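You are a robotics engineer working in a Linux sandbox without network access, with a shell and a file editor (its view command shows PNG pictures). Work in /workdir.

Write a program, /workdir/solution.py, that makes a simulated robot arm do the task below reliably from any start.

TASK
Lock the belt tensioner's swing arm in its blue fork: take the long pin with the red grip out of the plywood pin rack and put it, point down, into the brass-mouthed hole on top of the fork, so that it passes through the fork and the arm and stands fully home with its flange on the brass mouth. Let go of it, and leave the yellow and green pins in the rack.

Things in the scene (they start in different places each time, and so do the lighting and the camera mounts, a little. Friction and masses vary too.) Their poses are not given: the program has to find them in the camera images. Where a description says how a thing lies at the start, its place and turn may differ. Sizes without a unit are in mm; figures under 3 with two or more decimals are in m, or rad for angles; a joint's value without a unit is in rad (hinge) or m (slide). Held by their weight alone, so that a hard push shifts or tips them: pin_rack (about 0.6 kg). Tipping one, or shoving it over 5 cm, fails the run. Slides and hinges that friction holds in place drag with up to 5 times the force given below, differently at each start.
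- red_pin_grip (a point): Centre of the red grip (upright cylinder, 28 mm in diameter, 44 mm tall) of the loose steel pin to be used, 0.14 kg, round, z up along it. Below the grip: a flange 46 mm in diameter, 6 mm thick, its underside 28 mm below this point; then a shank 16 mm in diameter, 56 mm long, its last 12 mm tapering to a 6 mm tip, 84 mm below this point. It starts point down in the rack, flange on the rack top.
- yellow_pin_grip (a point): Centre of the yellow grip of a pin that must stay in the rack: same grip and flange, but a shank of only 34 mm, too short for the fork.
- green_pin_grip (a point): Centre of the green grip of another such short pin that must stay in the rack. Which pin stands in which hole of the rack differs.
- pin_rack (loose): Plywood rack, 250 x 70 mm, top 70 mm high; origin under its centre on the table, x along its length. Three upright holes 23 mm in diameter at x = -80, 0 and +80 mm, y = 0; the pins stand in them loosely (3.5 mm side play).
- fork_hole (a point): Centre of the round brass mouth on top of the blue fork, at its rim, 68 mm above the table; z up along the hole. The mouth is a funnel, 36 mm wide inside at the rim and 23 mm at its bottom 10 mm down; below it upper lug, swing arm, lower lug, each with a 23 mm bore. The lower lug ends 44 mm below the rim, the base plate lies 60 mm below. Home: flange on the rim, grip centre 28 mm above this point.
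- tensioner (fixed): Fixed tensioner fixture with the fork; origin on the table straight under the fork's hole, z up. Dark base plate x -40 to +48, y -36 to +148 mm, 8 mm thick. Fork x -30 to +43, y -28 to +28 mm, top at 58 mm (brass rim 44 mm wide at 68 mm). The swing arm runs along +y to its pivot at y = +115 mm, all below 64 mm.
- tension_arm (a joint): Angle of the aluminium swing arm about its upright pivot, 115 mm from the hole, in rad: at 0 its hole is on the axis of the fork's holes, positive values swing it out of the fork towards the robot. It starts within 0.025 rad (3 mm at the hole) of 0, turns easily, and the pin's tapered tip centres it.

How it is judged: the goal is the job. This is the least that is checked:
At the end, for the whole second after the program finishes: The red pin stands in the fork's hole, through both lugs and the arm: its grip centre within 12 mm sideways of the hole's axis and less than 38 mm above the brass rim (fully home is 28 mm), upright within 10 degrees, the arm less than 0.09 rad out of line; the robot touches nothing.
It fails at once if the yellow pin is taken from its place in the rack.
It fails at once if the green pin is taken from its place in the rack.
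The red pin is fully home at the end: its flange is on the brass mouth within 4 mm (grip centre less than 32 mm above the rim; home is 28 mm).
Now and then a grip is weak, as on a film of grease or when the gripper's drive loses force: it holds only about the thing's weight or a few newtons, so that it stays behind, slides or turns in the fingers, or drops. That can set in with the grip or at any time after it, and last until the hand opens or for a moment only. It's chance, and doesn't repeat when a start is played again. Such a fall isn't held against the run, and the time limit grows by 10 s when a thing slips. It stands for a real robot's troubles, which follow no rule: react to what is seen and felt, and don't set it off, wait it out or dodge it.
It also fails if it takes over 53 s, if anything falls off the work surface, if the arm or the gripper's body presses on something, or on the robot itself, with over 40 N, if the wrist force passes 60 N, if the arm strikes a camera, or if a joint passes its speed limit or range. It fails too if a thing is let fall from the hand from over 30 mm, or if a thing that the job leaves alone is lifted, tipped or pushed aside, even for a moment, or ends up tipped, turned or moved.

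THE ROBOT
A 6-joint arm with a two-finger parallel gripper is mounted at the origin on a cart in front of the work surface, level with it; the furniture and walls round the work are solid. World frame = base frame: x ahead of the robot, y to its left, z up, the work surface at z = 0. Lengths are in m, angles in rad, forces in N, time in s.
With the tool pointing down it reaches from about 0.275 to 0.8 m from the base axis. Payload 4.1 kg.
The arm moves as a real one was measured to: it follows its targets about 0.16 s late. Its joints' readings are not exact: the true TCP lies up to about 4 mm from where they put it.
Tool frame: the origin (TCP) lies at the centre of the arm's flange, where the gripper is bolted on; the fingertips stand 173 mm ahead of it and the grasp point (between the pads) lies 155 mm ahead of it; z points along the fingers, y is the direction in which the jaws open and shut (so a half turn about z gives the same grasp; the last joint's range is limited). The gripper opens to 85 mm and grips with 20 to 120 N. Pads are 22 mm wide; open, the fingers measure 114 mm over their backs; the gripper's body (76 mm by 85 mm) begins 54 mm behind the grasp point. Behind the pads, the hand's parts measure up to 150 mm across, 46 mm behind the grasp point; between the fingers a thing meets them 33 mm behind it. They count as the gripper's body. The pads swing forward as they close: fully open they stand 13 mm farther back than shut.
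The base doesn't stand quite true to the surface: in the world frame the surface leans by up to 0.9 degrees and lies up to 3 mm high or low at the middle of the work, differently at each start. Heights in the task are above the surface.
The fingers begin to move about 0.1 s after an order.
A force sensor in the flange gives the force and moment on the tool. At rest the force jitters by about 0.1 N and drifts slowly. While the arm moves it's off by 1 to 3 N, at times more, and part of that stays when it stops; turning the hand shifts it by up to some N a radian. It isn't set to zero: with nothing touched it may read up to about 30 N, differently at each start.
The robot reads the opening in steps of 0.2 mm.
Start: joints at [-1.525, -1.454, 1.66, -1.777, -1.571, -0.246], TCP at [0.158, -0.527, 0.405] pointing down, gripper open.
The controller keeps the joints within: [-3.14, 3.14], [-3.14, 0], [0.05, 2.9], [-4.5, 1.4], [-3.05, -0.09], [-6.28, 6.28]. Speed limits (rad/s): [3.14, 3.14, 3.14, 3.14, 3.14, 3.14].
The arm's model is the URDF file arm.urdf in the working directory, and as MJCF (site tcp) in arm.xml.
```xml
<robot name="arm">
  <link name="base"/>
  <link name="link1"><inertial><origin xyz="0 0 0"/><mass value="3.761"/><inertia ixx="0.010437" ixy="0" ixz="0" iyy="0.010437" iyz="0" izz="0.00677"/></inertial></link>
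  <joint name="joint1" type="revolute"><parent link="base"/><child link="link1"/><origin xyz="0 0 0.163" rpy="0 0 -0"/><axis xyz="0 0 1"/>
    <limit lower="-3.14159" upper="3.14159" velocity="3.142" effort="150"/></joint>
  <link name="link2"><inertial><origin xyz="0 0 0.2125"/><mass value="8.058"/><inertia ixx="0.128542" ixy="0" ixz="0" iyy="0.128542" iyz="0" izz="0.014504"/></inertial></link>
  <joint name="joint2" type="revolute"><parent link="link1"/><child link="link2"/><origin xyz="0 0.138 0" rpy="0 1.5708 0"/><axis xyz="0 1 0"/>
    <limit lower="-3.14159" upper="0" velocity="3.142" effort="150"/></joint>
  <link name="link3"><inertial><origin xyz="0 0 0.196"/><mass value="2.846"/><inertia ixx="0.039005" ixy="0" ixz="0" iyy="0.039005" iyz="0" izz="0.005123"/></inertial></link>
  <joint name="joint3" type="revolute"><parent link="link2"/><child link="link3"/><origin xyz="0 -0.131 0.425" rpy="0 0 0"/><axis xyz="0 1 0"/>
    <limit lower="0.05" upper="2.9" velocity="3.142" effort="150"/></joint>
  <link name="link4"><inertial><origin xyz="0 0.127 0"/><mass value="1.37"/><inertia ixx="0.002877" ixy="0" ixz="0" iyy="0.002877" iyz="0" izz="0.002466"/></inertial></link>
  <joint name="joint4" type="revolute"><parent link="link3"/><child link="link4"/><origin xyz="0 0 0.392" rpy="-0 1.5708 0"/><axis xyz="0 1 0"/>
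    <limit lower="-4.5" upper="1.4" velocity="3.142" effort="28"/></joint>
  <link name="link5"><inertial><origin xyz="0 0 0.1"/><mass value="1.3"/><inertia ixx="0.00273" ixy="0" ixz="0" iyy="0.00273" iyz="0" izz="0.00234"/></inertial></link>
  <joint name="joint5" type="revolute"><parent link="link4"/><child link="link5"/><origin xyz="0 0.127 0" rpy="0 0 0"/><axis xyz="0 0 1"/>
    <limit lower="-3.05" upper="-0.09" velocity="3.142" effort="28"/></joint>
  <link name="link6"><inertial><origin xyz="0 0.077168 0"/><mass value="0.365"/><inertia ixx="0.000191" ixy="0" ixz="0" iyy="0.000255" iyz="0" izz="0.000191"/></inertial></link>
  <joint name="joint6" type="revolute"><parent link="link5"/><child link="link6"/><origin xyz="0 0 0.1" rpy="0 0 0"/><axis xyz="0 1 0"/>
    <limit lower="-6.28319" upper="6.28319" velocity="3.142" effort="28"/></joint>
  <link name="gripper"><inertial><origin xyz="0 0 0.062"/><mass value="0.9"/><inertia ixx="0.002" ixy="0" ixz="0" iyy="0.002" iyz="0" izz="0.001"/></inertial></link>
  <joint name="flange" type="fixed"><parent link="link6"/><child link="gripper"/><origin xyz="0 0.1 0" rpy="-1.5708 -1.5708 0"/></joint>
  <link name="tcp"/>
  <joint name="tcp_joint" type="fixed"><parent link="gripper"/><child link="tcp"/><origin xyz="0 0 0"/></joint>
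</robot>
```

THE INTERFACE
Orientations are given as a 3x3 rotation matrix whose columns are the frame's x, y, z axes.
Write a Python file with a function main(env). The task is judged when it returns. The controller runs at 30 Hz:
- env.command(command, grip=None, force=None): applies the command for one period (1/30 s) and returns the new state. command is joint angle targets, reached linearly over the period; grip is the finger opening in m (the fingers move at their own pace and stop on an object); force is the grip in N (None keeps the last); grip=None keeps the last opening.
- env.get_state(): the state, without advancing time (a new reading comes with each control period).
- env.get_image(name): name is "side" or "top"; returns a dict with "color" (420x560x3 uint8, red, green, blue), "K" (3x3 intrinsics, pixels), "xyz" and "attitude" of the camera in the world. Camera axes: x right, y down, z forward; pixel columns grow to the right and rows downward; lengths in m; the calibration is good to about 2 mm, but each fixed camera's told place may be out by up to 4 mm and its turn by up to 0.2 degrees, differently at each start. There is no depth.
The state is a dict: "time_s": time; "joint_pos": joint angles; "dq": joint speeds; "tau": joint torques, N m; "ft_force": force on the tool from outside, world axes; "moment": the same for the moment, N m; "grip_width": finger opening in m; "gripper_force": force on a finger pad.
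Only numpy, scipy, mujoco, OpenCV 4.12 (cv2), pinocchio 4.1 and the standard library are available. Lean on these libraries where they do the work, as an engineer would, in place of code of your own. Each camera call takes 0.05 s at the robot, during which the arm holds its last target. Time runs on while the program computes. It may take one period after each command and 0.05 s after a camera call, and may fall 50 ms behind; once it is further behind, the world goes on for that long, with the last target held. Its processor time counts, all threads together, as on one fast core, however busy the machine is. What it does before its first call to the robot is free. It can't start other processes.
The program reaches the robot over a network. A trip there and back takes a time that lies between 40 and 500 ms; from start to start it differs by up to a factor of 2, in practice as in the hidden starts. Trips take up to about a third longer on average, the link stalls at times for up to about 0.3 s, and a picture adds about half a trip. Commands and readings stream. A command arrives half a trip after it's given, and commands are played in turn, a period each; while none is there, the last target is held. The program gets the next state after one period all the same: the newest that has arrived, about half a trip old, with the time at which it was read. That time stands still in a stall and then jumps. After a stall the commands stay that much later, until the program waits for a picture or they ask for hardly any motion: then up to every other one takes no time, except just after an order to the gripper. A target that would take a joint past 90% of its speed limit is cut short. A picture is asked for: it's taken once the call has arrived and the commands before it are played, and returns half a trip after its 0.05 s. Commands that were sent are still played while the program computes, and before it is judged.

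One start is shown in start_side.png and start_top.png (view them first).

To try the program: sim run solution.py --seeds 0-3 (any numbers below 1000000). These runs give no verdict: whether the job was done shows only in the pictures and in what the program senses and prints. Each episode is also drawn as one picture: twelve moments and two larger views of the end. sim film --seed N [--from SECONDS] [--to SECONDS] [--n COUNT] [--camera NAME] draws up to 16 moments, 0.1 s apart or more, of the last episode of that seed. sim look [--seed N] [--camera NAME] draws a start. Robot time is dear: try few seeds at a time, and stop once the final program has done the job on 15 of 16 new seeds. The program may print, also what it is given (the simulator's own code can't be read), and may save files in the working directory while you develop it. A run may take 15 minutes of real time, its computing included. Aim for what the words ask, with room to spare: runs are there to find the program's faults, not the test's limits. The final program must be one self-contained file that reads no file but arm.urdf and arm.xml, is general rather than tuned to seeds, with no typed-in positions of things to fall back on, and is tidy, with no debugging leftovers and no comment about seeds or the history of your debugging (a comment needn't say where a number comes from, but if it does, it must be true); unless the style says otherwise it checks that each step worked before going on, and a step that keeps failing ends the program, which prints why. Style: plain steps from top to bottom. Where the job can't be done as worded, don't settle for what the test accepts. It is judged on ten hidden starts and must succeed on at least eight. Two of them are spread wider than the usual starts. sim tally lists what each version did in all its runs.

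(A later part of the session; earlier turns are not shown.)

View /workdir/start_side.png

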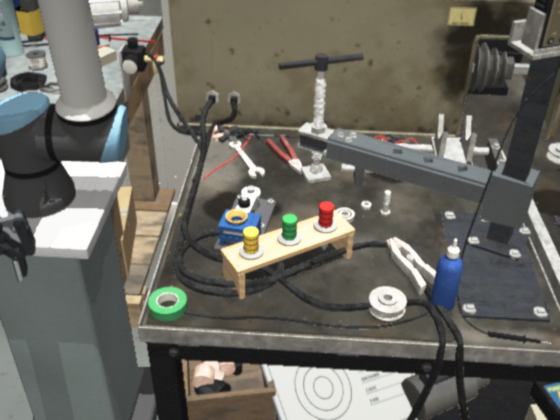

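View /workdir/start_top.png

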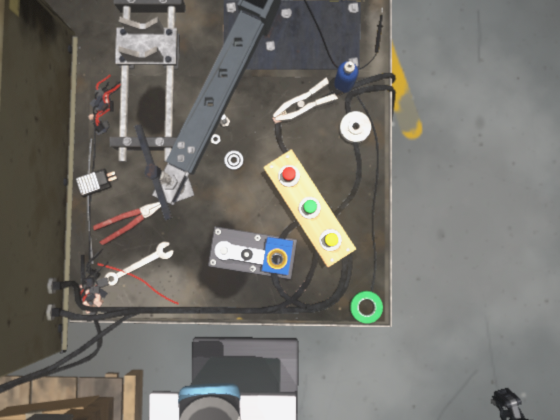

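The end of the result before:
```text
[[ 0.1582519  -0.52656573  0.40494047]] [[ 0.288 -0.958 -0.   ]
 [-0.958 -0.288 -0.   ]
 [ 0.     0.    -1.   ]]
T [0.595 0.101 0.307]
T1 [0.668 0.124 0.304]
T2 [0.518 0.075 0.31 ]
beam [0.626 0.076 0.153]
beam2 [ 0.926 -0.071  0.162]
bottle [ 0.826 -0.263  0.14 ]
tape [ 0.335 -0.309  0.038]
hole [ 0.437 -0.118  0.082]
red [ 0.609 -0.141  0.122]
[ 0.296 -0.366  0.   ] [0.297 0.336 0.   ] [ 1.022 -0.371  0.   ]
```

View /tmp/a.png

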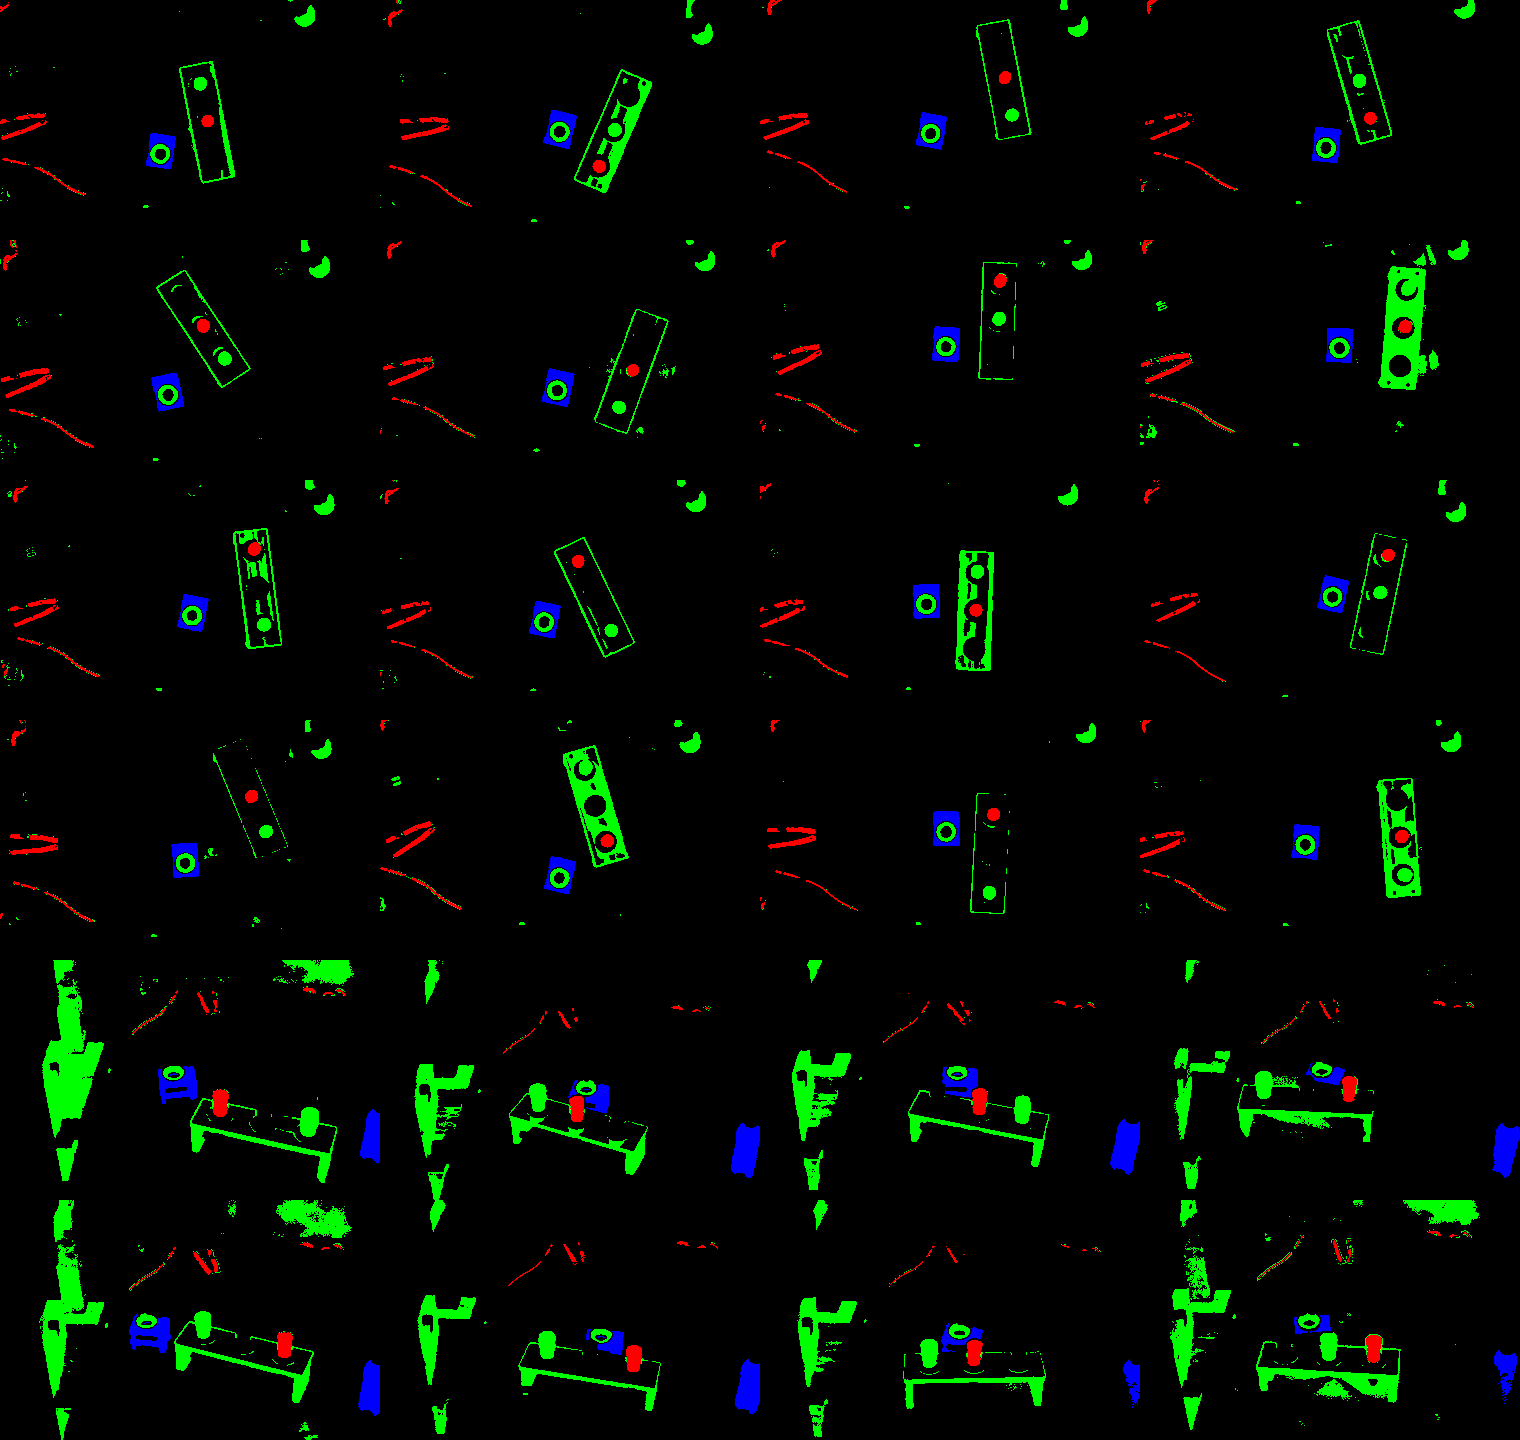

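```bash
cd /workdir; cat > solution.py <<'E'
"""Take the red pin from its rack and seat it in the tensioner's fork."""
import cv2
import mujoco
import numpy as np
from scipy.optimize import least_squares
from scipy.spatial.transform import Rotation

DT = 1 / 30
UP = np.array([0.0, 0.0, 1.0])

GRIP_RADIUS, GRIP_LENGTH = 0.014, 0.044
GRIP_TO_FLANGE, GRIP_TO_TIP = 0.028, 0.084
RACK_TOP, RIM_HEIGHT, RIM_RADIUS = 0.070, 0.068, 0.022

TOOL_LENGTH = 0.155
OPENING = 0.060
GRIP_FORCE = 30
GRASP_RISE = 0.005


class Failure(Exception):
    pass


def unit(v):
    return v / np.linalg.norm(v)


def project(cam, points):
    p = (np.asarray(points) - cam["xyz"]) @ cam["attitude"] @ cam["K"].T
    return p[..., :2] / p[..., 2:]


def on_plane(cam, pixel, point, normal=UP):
    ray = cam["attitude"] @ np.linalg.solve(cam["K"], [*pixel, 1.0])
    return cam["xyz"] + ray * ((point - cam["xyz"]) @ normal) / (ray @ normal)


def pixels_per_metre(cam, point):
    return cam["K"][0, 0] / ((point - cam["xyz"]) @ cam["attitude"][:, 2])


def channels(cam):
    return cv2.split(cam["color"].astype(np.float32))


def blobs(mask, least):
    count, labels, stats, _ = cv2.connectedComponentsWithStats(mask.astype(np.uint8))
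    return [np.argwhere(labels == i)[:, ::-1] for i in range(1, count) if stats[i, cv2.CC_STAT_AREA] >= least]


def red_blobs(cam):
    r, g, b = channels(cam)
    mask = ((r - np.maximum(g, b)) / (r + 20) > 0.36).astype(np.uint8)
    return blobs(cv2.morphologyEx(mask, cv2.MORPH_OPEN, cv2.getStructuringElement(cv2.MORPH_ELLIPSE, (5, 5))), 40)


def grip_outline(cam, centre, axis=UP):
    a = unit(np.cross(axis, [0.6, 0.8, 0.01]))
    t = np.linspace(0, 2 * np.pi, 32, endpoint=False)[:, None]
    ring = centre + GRIP_RADIUS * (np.cos(t) * a + np.sin(t) * np.cross(axis, a))
    ends = np.vstack([ring + axis * GRIP_LENGTH / 2, ring - axis * GRIP_LENGTH / 2])
    return cv2.convexHull(project(cam, ends).astype(np.float32))[:, 0]


def find_standing_pin(top, side, height):
    best = None
    for a in red_blobs(top):
        centre = on_plane(top, a.mean(0), height * UP)
        for b in red_blobs(side):
            miss = np.linalg.norm(project(side, centre) - b.mean(0))
            sizes = [len(blob) / cv2.contourArea(grip_outline(cam, centre)) for cam, blob in ((top, a), (side, b))]
            cost = miss / 12 + np.abs(np.log(sizes)).sum()
            if best is None or cost < best[0]:
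                best = cost, centre, b, sizes
    return best


def find_hole(top):
    r, g, b = channels(top)
    brass = (np.minimum(r, 1.3 * g) - b) / (r + 20) > 0.15
    for blue in sorted(blobs((b - r) / (b + 20) > 0.35, 150), key=len, reverse=True):
        fork = cv2.fillConvexPoly(np.zeros(r.shape, np.uint8), cv2.convexHull(blue), 1)
        for ring in blobs(brass & (cv2.dilate(fork, np.ones((3, 3))) > 0), 60):
            outline = cv2.moments(cv2.convexHull(ring))
            centre = on_plane(top, (outline["m10"] / outline["m00"], outline["m01"] / outline["m00"]), RIM_HEIGHT * UP)
            radius = np.sqrt(outline["m00"] / np.pi) / pixels_per_metre(top, centre)
            if abs(radius - RIM_RADIUS) < 0.004:
                return centre
    raise Failure("the fork's brass mouth is not in the top picture")


class Arm:
    def __init__(self, env):
        self.model = mujoco.MjModel.from_xml_path("arm.xml")
        self.data = mujoco.MjData(self.model)
        self.env = env
        self.state = env.get_state()
        self.q = np.array(self.state["joint_pos"])
        self.pos, self.rot = self.forward(self.q)

    def forward(self, q):
        self.data.qpos[:] = q
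        mujoco.mj_kinematics(self.model, self.data)
        rot = self.data.site_xmat[0].reshape(3, 3).copy()
        return self.data.site_xpos[0] + TOOL_LENGTH * rot[:, 2], rot

    def inverse(self, pos, rot, q):
        jac = np.zeros((6, 6))
        for _ in range(20):
            p, r = self.forward(q)
            error = np.r_[pos - p, Rotation.from_matrix(rot @ r.T).as_rotvec()]
            if np.abs(error).max() < 2e-5:
                return q
            mujoco.mj_comPos(self.model, self.data)
            mujoco.mj_jac(self.model, self.data, jac[:3], jac[3:], p, self.model.site_bodyid[0])
            q = q + np.linalg.solve(jac.T @ jac + 1e-6 * np.eye(6), jac.T @ error)
        raise Failure("out of reach")

    def step(self, pos, rot, **grip):
        self.q = self.inverse(pos, rot, self.q)
        self.pos, self.rot = pos, rot
        self.state = self.env.command(self.q, **grip)

    def here(self):
        return self.forward(self.state["joint_pos"])[0]

    def wait(self, seconds):
        states = []
        end = self.state["time_s"] + seconds
        while self.state["time_s"] < end:
            self.step(self.pos, self.rot)
            states.append(self.state)
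        return states

    def settle(self):
        for _ in range(15):
            self.wait(0.1)
            if np.abs(self.state["dq"]).max() < 0.006 and np.linalg.norm(self.here() - self.pos) < 0.002:
                return

    def force(self):
        return np.mean([s["ft_force"] for s in self.wait(0.15)], axis=0)

    def move(self, pos, rot=None, speed=0.25):
        p0, r0 = self.pos, self.rot
        turn = Rotation.from_matrix((r0 if rot is None else rot) @ r0.T).as_rotvec()
        seconds = 0.35 + max(np.linalg.norm(pos - p0) / speed, np.linalg.norm(turn) / 1.0)
        for t in np.linspace(0, 1, int(seconds / DT) + 1)[1:]:
            s = t ** 3 * (10 - 15 * t + 6 * t * t)
            self.step(p0 + s * (pos - p0), Rotation.from_rotvec(s * turn).as_matrix() @ r0)

    def grip(self, opening):
        self.step(self.pos, self.rot, grip=opening, force=GRIP_FORCE)
        self.wait(0.6)
        for _ in range(20):
            before = self.state["grip_width"]
            self.wait(0.12)
            if abs(self.state["grip_width"] - before) < 0.0003:
                break
        return self.state["grip_width"]


def main(env):
    arm = Arm(env)
    top, side = env.get_image("top"), env.get_image("side")
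    hole = find_hole(top)
    cost, pin, blob, sizes = find_standing_pin(top, side, RACK_TOP + GRIP_TO_FLANGE)
    view = unit((pin - side["xyz"]) * [1, 1, 0])
    jaw = np.cross(UP, view)
    rot = np.column_stack([np.cross(jaw, -UP), jaw, -UP])
    seen = on_plane(side, blob.mean(0), pin, view)
    print("hole", hole, "pin", pin, "side-top", (seen - pin) * 1e3, sizes)
    arm.step(arm.pos, arm.rot, grip=OPENING, force=GRIP_FORCE)
    arm.move(pin + 0.08 * UP, rot, 0.35)
    arm.settle()
    env.get_image("side")
    arm.move(pin + GRASP_RISE * UP, speed=0.1)
    arm.settle()
    env.get_image("side")
    f0 = arm.force()
    print("err", (arm.here() - arm.pos) * 1e3)
    print("width", arm.grip(0), arm.state["gripper_force"], arm.force() - f0)

    def look():
        arm.settle()
        cam = env.get_image("side")
        near = project(cam, arm.pos)
        b = min(red_blobs(cam), key=lambda b: np.linalg.norm(b.mean(0) - near))
        off = on_plane(cam, b.mean(0), arm.pos, view) - arm.here() + GRASP_RISE * UP - (seen - pin)
        print("in hand", off * 1e3, len(b) / len(blob), arm.state["grip_width"], arm.state["gripper_force"], arm.force() - f0)
        return off
    look()
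    arm.move(arm.pos + 0.125 * UP, speed=0.15)
    look()
    arm.move(np.r_[hole[:2], arm.pos[2]], speed=0.2)
    arm.move(hole + (GRIP_TO_TIP + GRASP_RISE + 0.015) * UP, speed=0.15)
    off = look()
    arm.move(arm.pos - off * [1, 1, 0])
    arm.settle()
    f0 = arm.force()
    home = hole[2] + GRIP_TO_FLANGE + GRASP_RISE
    while arm.pos[2] > home - 0.01 and np.linalg.norm(arm.state["ft_force"] - f0) < 7:
        arm.step(arm.pos - UP * DT * (0.025 if arm.pos[2] > home + 0.008 else 0.004), arm.rot)
    arm.wait(0.6)
    print("seat", (arm.pos[2] - home) * 1e3, (arm.here()[2] - home) * 1e3, arm.force() - f0)
    look()
    arm.grip(OPENING)
    arm.move(arm.pos + 0.08 * UP, speed=0.15)
    arm.move(arm.pos + [-0.05, -0.2, 0.05])
    arm.settle()
    cost, end, blob, sizes = find_standing_pin(env.get_image("top"), env.get_image("side"), RIM_HEIGHT + GRIP_TO_FLANGE)
    print("end", (end - hole) * 1e3, (on_plane(side, blob.mean(0), end, view) - end - (seen - pin)) * 1e3, sizes)
E
cat > dev.py <<'E'
import pickle, sys, numpy as np, importlib.util
np.set_printoptions(precision=3, suppress=True)
src=open('/workdir/solution.py').read(); S={}; exec(compile(src,'solution.py','exec'),S)
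class W:
    def __init__(s,e): s.e=e; s.log=[]; s.im=[]
    def get_state(s): return s.e.get_state()
    def command(s,q,grip=None,force=None):
        st=s.e.command(q,grip=grip,force=force); s.log.append((np.array(q),grip,st)); return st
    def get_image(s,n):
        c=s.e.get_image(n); s.im.append((n,len(s.log),dict(c))); return c
def main(env):
    w=W(env)
    try: S['main'](w)
    finally:
        k=int(abs(w.im[0][2]['xyz'][0])*1e7); print('log',k)
        pickle.dump((w.log,w.im),open(f'/workdir/data/l{k}.pkl','wb'))
E
sim run dev.py --seeds 0-2
```

```text
seed 0: ran (24.02 s)
  peaks (forces smoothed over 0.04 s; joint_speed as a share of its limit): {'wrist_N': 28.01, 'joint_speed': 0.4}
  printed:
    hole [ 0.439 -0.096  0.068] pin [ 0.514 -0.211  0.098] side-top [-3.951 -0.294  6.228] [0.8573312204574697, 0.8671854753288997]
    err [0.006 0.005 0.017]
    width 0.027216 30.744418501853943 [-0.408 -0.613  1.249]
    in hand [ 1.482  0.176 -1.168] 1.047752808988764 0.027216 30.74430227279663 [-0.143 -0.544  1.124]
    in hand [ 2.133  0.129 -2.322] 1.2303370786516854 0.027216 30.389358401298523 [ 0.028 -0.658 -2.084]
    in hand [ 1.223  0.037 -2.385] 0.9691011235955056 0.027216 30.38365602493286 [-0.773 -0.367 -2.35 ]
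    seat -0.7333333333329056 0.7346009314348201 [-5.338  1.627 28.339]
    in hand [ 0.753  0.608 -1.814] 0.898876404494382 0.027216 33.000245690345764 [-5.475  1.746 28.515]
    end [ 0.171  0.729 28.   ] [ 0.357  0.027 -0.159] [0.9001459879029908, 0.904633978040099]
    log 4580010
seed 1: ran (22.51 s)
  peaks (forces smoothed over 0.04 s; joint_speed as a share of its limit): {'wrist_N': 23.0, 'joint_speed': 0.39}
  printed:
    hole [ 0.462 -0.113  0.068] pin [ 0.562 -0.24   0.098] side-top [ 4.012  0.228 -3.947] [0.8174460023088822, 0.9159686878131988]
    err [-0.    -0.001  0.026]
    width 0.027216 29.855410158634186 [0.262 0.105 2.277]
    in hand [-3.093 -0.08  -1.305] 0.9973821989528796 0.027216 29.855551421642303 [0.395 0.163 2.421]
    in hand [-2.41  -0.176 -0.692] 1.1675392670157068 0.027216 29.600546658039093 [ 0.818 -0.4   -1.27 ]
    in hand [-3.703 -0.255 -0.979] 0.900523560209424 0.027216 29.5988729596138 [ 1.082 -0.392 -1.285]
    seat -0.33333333333290804 0.918617700460922 [-5.593  2.736 24.225]
    in hand [-4.307  0.178 -2.428] 0.8089005235602095 0.027216 32.28149235248566 [-5.363  2.836 24.526]
    end [ 0.029  0.136 28.   ] [ 0.438  0.025 -0.802] [0.9547475123461332, 0.8620308692869202]
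    log 4772066
seed 2: ran (23.74 s)
  peaks (forces smoothed over 0.04 s; joint_speed as a share of its limit): {'wrist_N': 20.19, 'joint_speed': 0.4}
  printed:
    hole [ 0.551 -0.102  0.068] pin [ 0.54  -0.21   0.098] side-top [-2.558 -0.174  3.904] [0.8230732502384651, 0.8217846058819387]
    err [-0.     0.002  0.024]
    width 0.027216 30.31700313091278 [-0.21   0.134  1.796]
    in hand [ 2.107  0.206 -0.621] 1.0753012048192772 0.027216 30.316666960716248 [-0.283  0.19   1.862]
    in hand [ 2.043  0.089 -2.222] 1.2469879518072289 0.027216 29.911518394947052 [-0.147 -0.502 -2.659]
    in hand [ 1.661  0.064 -0.957] 1.0030120481927711 0.027216 29.905822277069092 [-0.642 -0.679 -2.01 ]
    seat -0.46666666666624057 0.9750466900469157 [-4.87   1.499 21.014]
    in hand [ 1.33   0.446 -0.314] 0.9457831325301205 0.027216 31.98528528213501 [-4.95  1.7  21.37]
    end [ 1.206  0.273 28.   ] [-0.995 -0.068 -1.013] [0.8400448768675962, 0.8178780172355985]
    log 4406572
seed 0 drawn, picture: /workdir/pics/film_9_0.png
seed 1 drawn, picture: /workdir/pics/film_9_1.png
seed 2 drawn, picture: /workdir/pics/film_9_2.png
3 run
```

View /workdir/pics/film_9_0.png

```bash
cd /workdir; cat > /tmp/l.py <<'E'
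import pickle,sys,numpy as np,cv2
sys.path.insert(0,'/workdir'); import solution as S
np.set_printoptions(precision=2,suppress=True,linewidth=150)
class E:
    def get_state(s): return {'joint_pos':np.zeros(6)}
a=S.Arm(E())
rows=[]
for k in (4580010,4772066,4406572):
    log,im=pickle.load(open(f'data/l{k}.pkl','rb'))
    r=[]
    for n,i,c in im[3:8]:
        u,v=S.project(c,a.forward(log[i-1][0])[0]).astype(int)
        r.append(cv2.resize(c['color'][v-45:v+45,u-35:u+35,::-1],None,fx=5,fy=5,interpolation=cv2.INTER_NEAREST))
    rows.append(np.hstack(r))
    if k==4580010:
        i0,i1=im[6][1],im[7][1]
        for q,g,s in log[i0:i1:3]: print(round(s['time_s'],2),a.forward(q)[0]*1e3,(a.forward(s['joint_pos'])[0]-a.forward(q)[0])*1e3,s['ft_force']-log[i0][2]['ft_force'])
        i0,i1=im[3][1],im[4][1]
        for q,g,s in log[i0:i1:2]: print(round(s['time_s'],2),g,s['grip_width'],round(s['gripper_force'],1),s['ft_force']-log[i0][2]['ft_force'])
cv2.imwrite('/tmp/a.png',np.vstack(rows))
E
python3 /tmp/l.py
```

View /tmp/a.png

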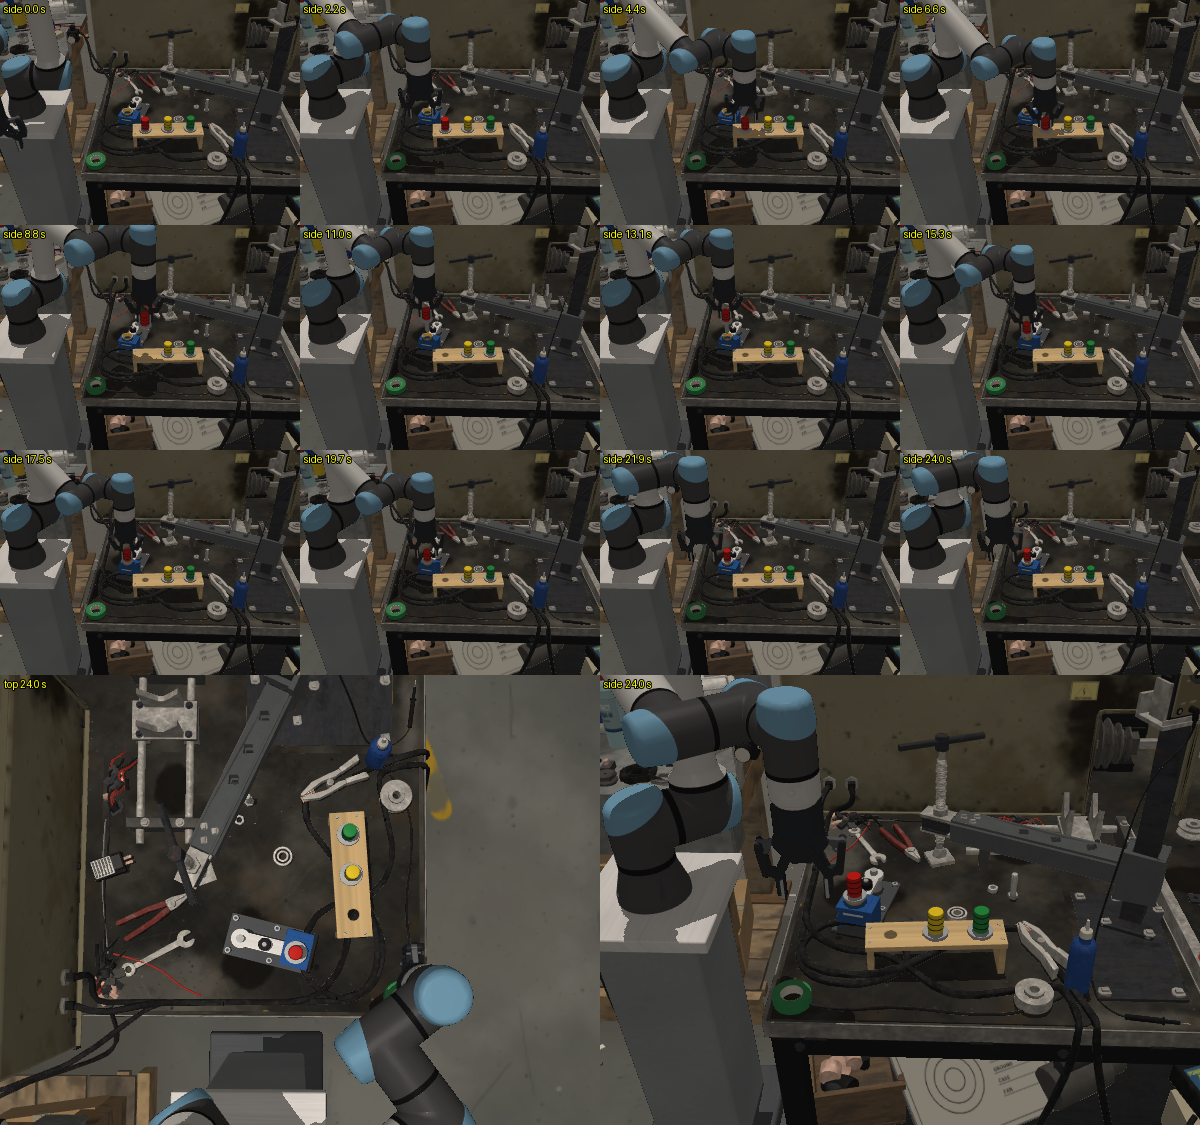

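```text
11.72 [438.62 -96.24 172.  ] [-0.07  0.04 -0.11] [0. 0. 0.]
11.8 [438.42 -96.24 172.  ] [ 0.13  0.05 -0.12] [0.4  0.01 0.22]
11.93 [437.79 -96.26 172.  ] [ 0.76  0.07 -0.12] [ 0.22 -0.1   0.1 ]
12.03 [437.41 -96.27 172.  ] [ 1.14  0.08 -0.12] [ 0.31 -0.22  0.01]
12.12 [437.41 -96.27 172.  ] [ 1.05  0.04 -0.11] [0.55 0.03 0.06]
12.23 [437.41 -96.27 172.  ] [ 0.61  0.06 -0.11] [0.45 0.28 0.2 ]
12.32 [437.41 -96.27 172.  ] [ 0.22  0.05 -0.12] [0.06 0.65 0.25]
12.43 [437.41 -96.27 172.  ] [ 0.02  0.03 -0.1 ] [0.32 0.62 0.06]
12.52 [437.41 -96.27 172.  ] [-0.04  0.04 -0.11] [0.56 0.42 0.09]
12.62 [437.4  -96.27 170.33] [-0.05  0.04  1.54] [0.49 0.42 0.41]
12.72 [437.4  -96.27 167.83] [-0.05  0.04  4.05] [0.34 0.71 0.47]
12.83 [437.4  -96.27 165.33] [-0.06  0.05  6.55] [0.5  0.44 0.53]
12.93 [437.4  -96.27 162.83] [-0.03  0.03  8.61] [0.59 0.08 0.58]
13.03 [437.4  -96.27 160.33] [-0.05  0.04  9.33] [ 1.07 -0.02  0.82]
13.11 [437.4  -96.27 157.83] [-0.05  0.03 10.3 ] [1.11 0.55 0.7 ]
13.21 [437.4  -96.27 155.33] [-0.05  0.03 10.49] [ 1.04 -0.19  0.77]
13.33 [437.4  -96.27 152.83] [-0.06  0.04  9.91] [-0.17 -0.07  0.7 ]
13.42 [437.4  -96.27 150.33] [-0.07  0.04 10.33] [0.07 0.79 0.9 ]
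13.52 [437.4  -96.27 147.83] [-0.06  0.04 10.34] [0.23 1.01 1.11]
13.63 [437.4  -96.27 145.33] [-0.07  0.04  9.92] [ 0.86 -0.65  0.31]
13.72 [437.4  -96.27 142.83] [-0.07  0.05 10.13] [0.86 0.06 0.32]
13.83 [437.4  -96.27 140.33] [-0.07  0.05  9.93] [ 0.41 -0.08  0.69]
13.93 [437.4  -96.27 137.83] [-0.06  0.05  9.94] [0.18 0.22 0.93]
14.02 [437.4  -96.27 135.33] [-0.07  0.05 10.34] [0.72 0.49 0.72]
14.13 [437.4  -96.27 132.83] [-0.07  0.04  9.92] [0.72 0.45 0.61]
14.21 [437.4  -96.27 130.33] [-0.07  0.04 10.55] [0.87 0.21 0.96]
14.32 [437.4  -96.27 127.83] [-0.07  0.04 10.14] [0.87 0.2  0.48]
14.43 [437.4  -96.27 125.33] [-0.07  0.04 10.14] [ 0.78 -0.32  0.56]
14.53 [437.4  -96.27 122.83] [-0.06  0.04 10.14] [0.71 0.07 1.24]
14.62 [437.4  -96.27 120.33] [-0.07  0.04 10.14] [ 0.76 -0.44  0.2 ]
14.72 [437.4  -96.27 117.83] [-0.06  0.04 10.35] [0.67 0.17 0.54]
14.82 [437.4  -96.27 115.33] [-0.07  0.04 10.35] [0.79 0.06 0.81]
14.91 [437.4  -96.27 112.83] [-0.08  0.04 10.55] [ 0.8  -0.28  0.39]
15.03 [437.4  -96.27 110.33] [-0.07  0.04  9.94] [ 0.77 -0.12  0.86]
15.13 [437.4  -96.27 108.53] [-0.08  0.05  9.23] [-0.14  0.21  1.  ]
15.22 [437.4  -96.27 108.13] [-0.07  0.04  7.55] [ 0.8  -0.13  0.9 ]
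15.29 [437.4  -96.27 107.73] [-0.07  0.04  6.08] [1.06 0.19 0.67]
15.43 [437.4  -96.27 107.33] [-0.08  0.05  3.2 ] [ 1.23 -0.06  0.5 ]
15.53 [437.4  -96.27 106.93] [-0.11  0.07  1.95] [ 0.44 -0.28  0.26]
15.63 [437.4  -96.27 106.53] [-0.09  0.06  1.63] [ 1.42 -0.05  0.35]
15.69 [437.4  -96.27 106.13] [-0.08  0.04  1.74] [1.37 0.07 0.31]
15.82 [437.4  -96.27 105.73] [-0.08  0.05  1.54] [1.1  0.26 0.18]
15.92 [437.4  -96.27 105.33] [-0.07  0.05  1.57] [0.89 0.5  0.4 ]
16.02 [437.4  -96.27 104.93] [-0.08  0.05  1.57] [0.86 0.69 0.53]
16.13 [437.4  -96.27 104.53] [-0.08  0.04  1.5 ] [0.65 0.62 0.64]
16.23 [437.4  -96.27 104.13] [-0.08  0.05  1.49] [0.91 0.69 0.71]
16.33 [437.4  -96.27 103.73] [-0.08  0.05  1.49] [0.38 0.42 1.08]
16.4 [437.4  -96.27 103.33] [-0.08  0.05  1.63] [0.15 0.17 0.73]
16.52 [437.4  -96.27 102.93] [-0.08  0.05  1.56] [0.78 0.57 0.86]
16.6 [437.4  -96.27 102.53] [-0.08  0.05  1.64] [0.98 0.44 0.83]
16.73 [437.4  -96.27 102.13] [-0.08  0.04  1.52] [0.75 0.84 0.71]
16.83 [437.4  -96.27 101.73] [-0.07  0.04  1.54] [0.77 0.65 0.23]
16.93 [437.4  -96.27 101.33] [-0.08  0.05  1.56] [1.3  0.1  0.39]
17.03 [437.4  -96.27 100.93] [-0.09  0.05  1.53] [0.97 0.   0.93]
17.11 [437.4  -96.27 100.53] [-0.08  0.05  1.63] [0.99 0.3  1.2 ]
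17.23 [437.4  -96.27 100.27] [ 0.16 -0.1   1.74] [-0.66  0.31  9.35]
17.32 [437.4  -96.27 100.27] [ 0.34 -0.19  1.65] [-1.65  1.01 14.12]
17.43 [437.4  -96.27 100.27] [ 0.56 -0.3   1.57] [-2.74  1.28 20.91]
17.53 [437.4  -96.27 100.27] [ 0.75 -0.41  1.5 ] [-3.9   1.49 25.77]
17.61 [437.4  -96.27 100.27] [ 0.83 -0.46  1.47] [-4.61  2.13 27.68]
17.73 [437.4  -96.27 100.27] [ 0.89 -0.49  1.47] [-4.71  2.01 28.16]
17.83 [437.4  -96.27 100.27] [ 0.88 -0.48  1.46] [-5.11  2.12 28.45]
17.93 [437.4  -96.27 100.27] [ 0.88 -0.49  1.47] [-4.85  2.12 28.88]
18.01 [437.4  -96.27 100.27] [ 0.89 -0.49  1.47] [-4.96  1.92 28.92]
5.35 None 0.059913 0.0 [0. 0. 0.]
5.4 None 0.059913 0.0 [-0.26 -0.15 -0.58]
5.48 None 0.059913 0.0 [-0.1  -0.2  -0.38]
5.55 None 0.059913 0.0 [-0.09 -0.47 -0.09]
5.62 None 0.059913 0.0 [-0.21 -0.07 -0.29]
5.69 None 0.057645 0.0 [-0.25 -0.45 -0.54]
5.76 None 0.048006 0.0 [-0.07 -0.38 -0.59]
5.83 None 0.037989 0.0 [-0.19 -0.39 -0.58]
5.88 None 0.030429 1.2 [-0.75 -0.01  1.39]
5.95 None 0.027216 30.7 [-0.15 -0.62  1.27]
6.03 None 0.027216 30.7 [-0.19 -0.6   1.33]
6.09 None 0.027216 30.7 [-0.17 -0.83  1.26]
6.16 None 0.027216 30.7 [-0.23 -0.59  1.29]
6.22 None 0.027216 30.7 [-0.43 -0.67  1.27]
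6.28 None 0.027216 30.7 [-0.62 -0.59  1.05]
6.36 None 0.027216 30.7 [-0.25 -0.65  1.13]
```

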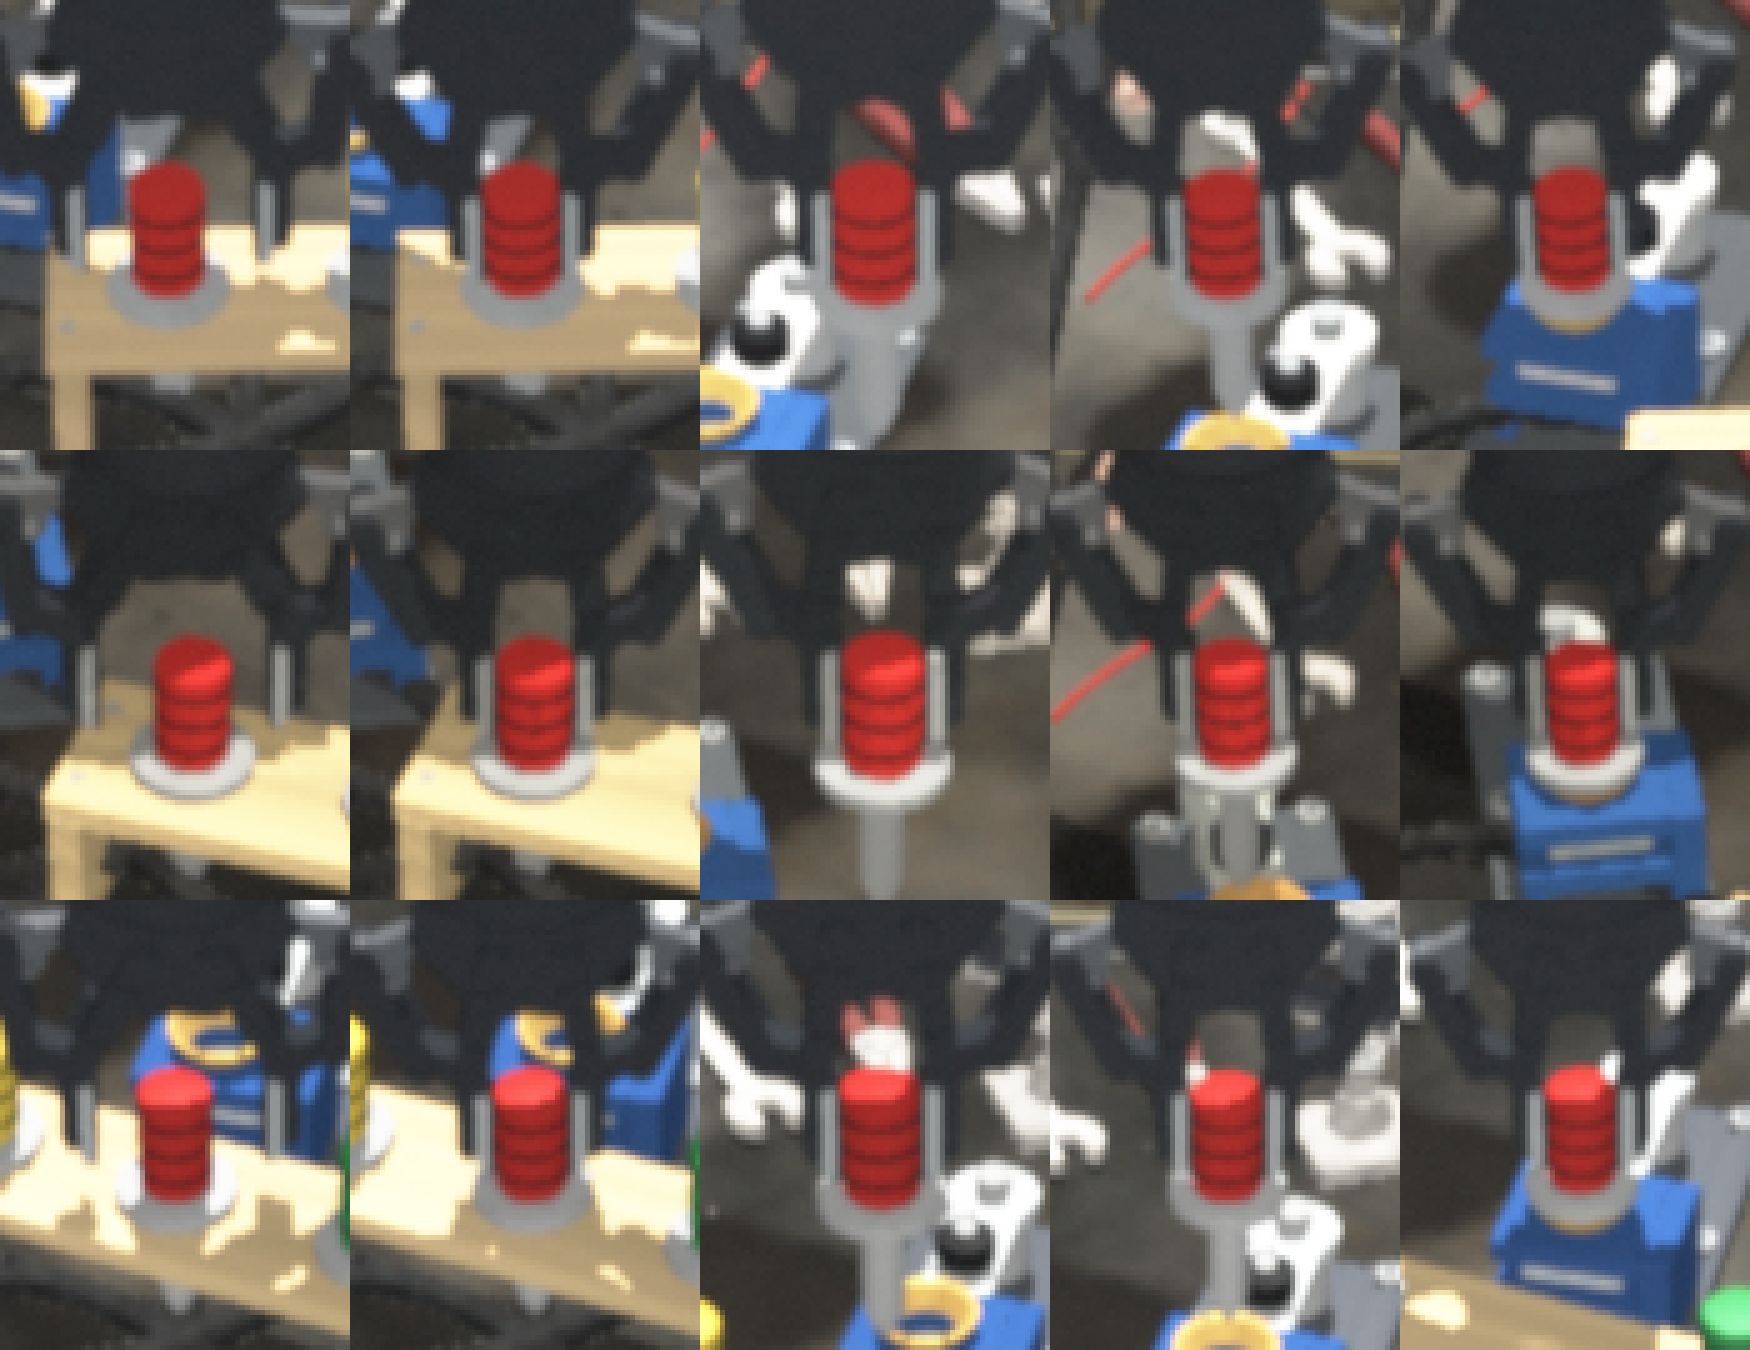

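```bash
cd /workdir; cat > drop.py <<'E'
import pickle, numpy as np
S={}; exec(open('/workdir/solution.py').read(),S); globals().update({k:v for k,v in S.items() if k not in('main','__name__')})
def main(env):
    arm = Arm(env); p0=arm.pos
    top, side = env.get_image("top"), env.get_image("side")
    k=int(abs(top['xyz'][0])*1e7)
    hole = find_hole(top)
    cost, pin, blob, sizes = find_standing_pin(top, side, RACK_TOP + GRIP_TO_FLANGE)
    view = unit((pin - side["xyz"]) * [1, 1, 0]); jaw = np.cross(UP, view)
    rot = np.column_stack([np.cross(jaw, -UP), jaw, -UP])
    arm.step(arm.pos, arm.rot, grip=OPENING, force=GRIP_FORCE)
    arm.move(pin + 0.08 * UP, rot, 0.35); arm.move(pin + GRASP_RISE * UP, speed=0.1); arm.settle(); arm.grip(0)
    arm.move(arm.pos + 0.125 * UP, speed=0.2)
    f=[0.3,0.5,0.65,0.8][k%4]
    arm.move(arm.pos+f*(hole-pin)*[1,1,0]); arm.step(arm.pos, arm.rot, grip=0.034); arm.wait(0.5)
    arm.move(p0,speed=0.4); arm.settle()
    a=env.get_image("top"), env.get_image("side")
    print(k,f,hole,pin,arm.state['time_s'])
    pickle.dump((top,side,*a),open(f'/workdir/data/d{k}.pkl','wb'))
E
sim run drop.py --seeds 3-8; python3 -c "
import cv2,numpy as np,glob,pickle
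rows=[]
for f in sorted(glob.glob('data/d*')):
  d=pickle.load(open(f,'rb'))
  rows.append(np.hstack([cv2.resize(d[2]['color'][140:320,200:380,::-1],None,fx=2.5,fy=2.5),cv2.resize(d[3]['color'][150:330,190:400,::-1],None,fx=2.5,fy=2.5)]))
cv2.imwrite('/tmp/b.png',np.hstack([np.vstack(rows[:3]),np.vstack(rows[3:])]))"
```

View /tmp/b.png

```text
seed 3: ran (10.55 s)
  peaks (forces smoothed over 0.04 s; joint_speed as a share of its limit): {'wrist_N': 4.72, 'joint_speed': 0.41}
  printed:
    4388292 0.3 [ 0.52326634 -0.08731513  0.068     ] [ 0.57282625 -0.21844911  0.098     ] 8.7167
seed 4: ran (11.36 s)
  peaks (forces smoothed over 0.04 s; joint_speed as a share of its limit): {'wrist_N': 5.81, 'joint_speed': 0.41}
  printed:
    4739416 0.3 [ 0.49388983 -0.06778503  0.068     ] [ 0.55416688 -0.16860029  0.098     ] 9.2583
seed 5: ran (12.05 s)
  peaks (forces smoothed over 0.04 s; joint_speed as a share of its limit): {'wrist_N': 3.57, 'joint_speed': 0.41}
  printed:
    4358562 0.65 [ 0.41469795 -0.10207236  0.068     ] [ 0.6833522  -0.20705752  0.098     ] 10.0167
seed 6: ran (11.02 s)
  peaks (forces smoothed over 0.04 s; joint_speed as a share of its limit): {'wrist_N': 2.75, 'joint_speed': 0.41}
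  printed:
    4593283 0.8 [ 0.56856523 -0.14739185  0.068     ] [ 0.63266643 -0.25532179  0.098     ] 9.2083
seed 7: ran (11.37 s)
  peaks (forces smoothed over 0.04 s; joint_speed as a share of its limit): {'wrist_N': 2.71, 'joint_speed': 0.4}
  printed:
    4519343 0.8 [ 0.52458827 -0.14024901  0.068     ] [ 0.55929332 -0.24830421  0.098     ] 9.1917
seed 8: ran (11.21 s)
  peaks (forces smoothed over 0.04 s; joint_speed as a share of its limit): {'wrist_N': 3.08, 'joint_speed': 0.4}
  printed:
    4417395 0.8 [ 0.48462769 -0.12791423  0.068     ] [ 0.61250517 -0.24687812  0.098     ] 9.3333
seed 3 drawn, picture: /workdir/pics/film_15_3.png
seed 4 drawn, picture: /workdir/pics/film_15_4.png
seed 5 drawn, picture: /workdir/pics/film_15_5.png
seed 6 drawn, picture: /workdir/pics/film_15_6.png
seed 7 drawn, picture: /workdir/pics/film_15_7.png
seed 8 drawn, picture: /workdir/pics/film_15_8.png
6 run
```

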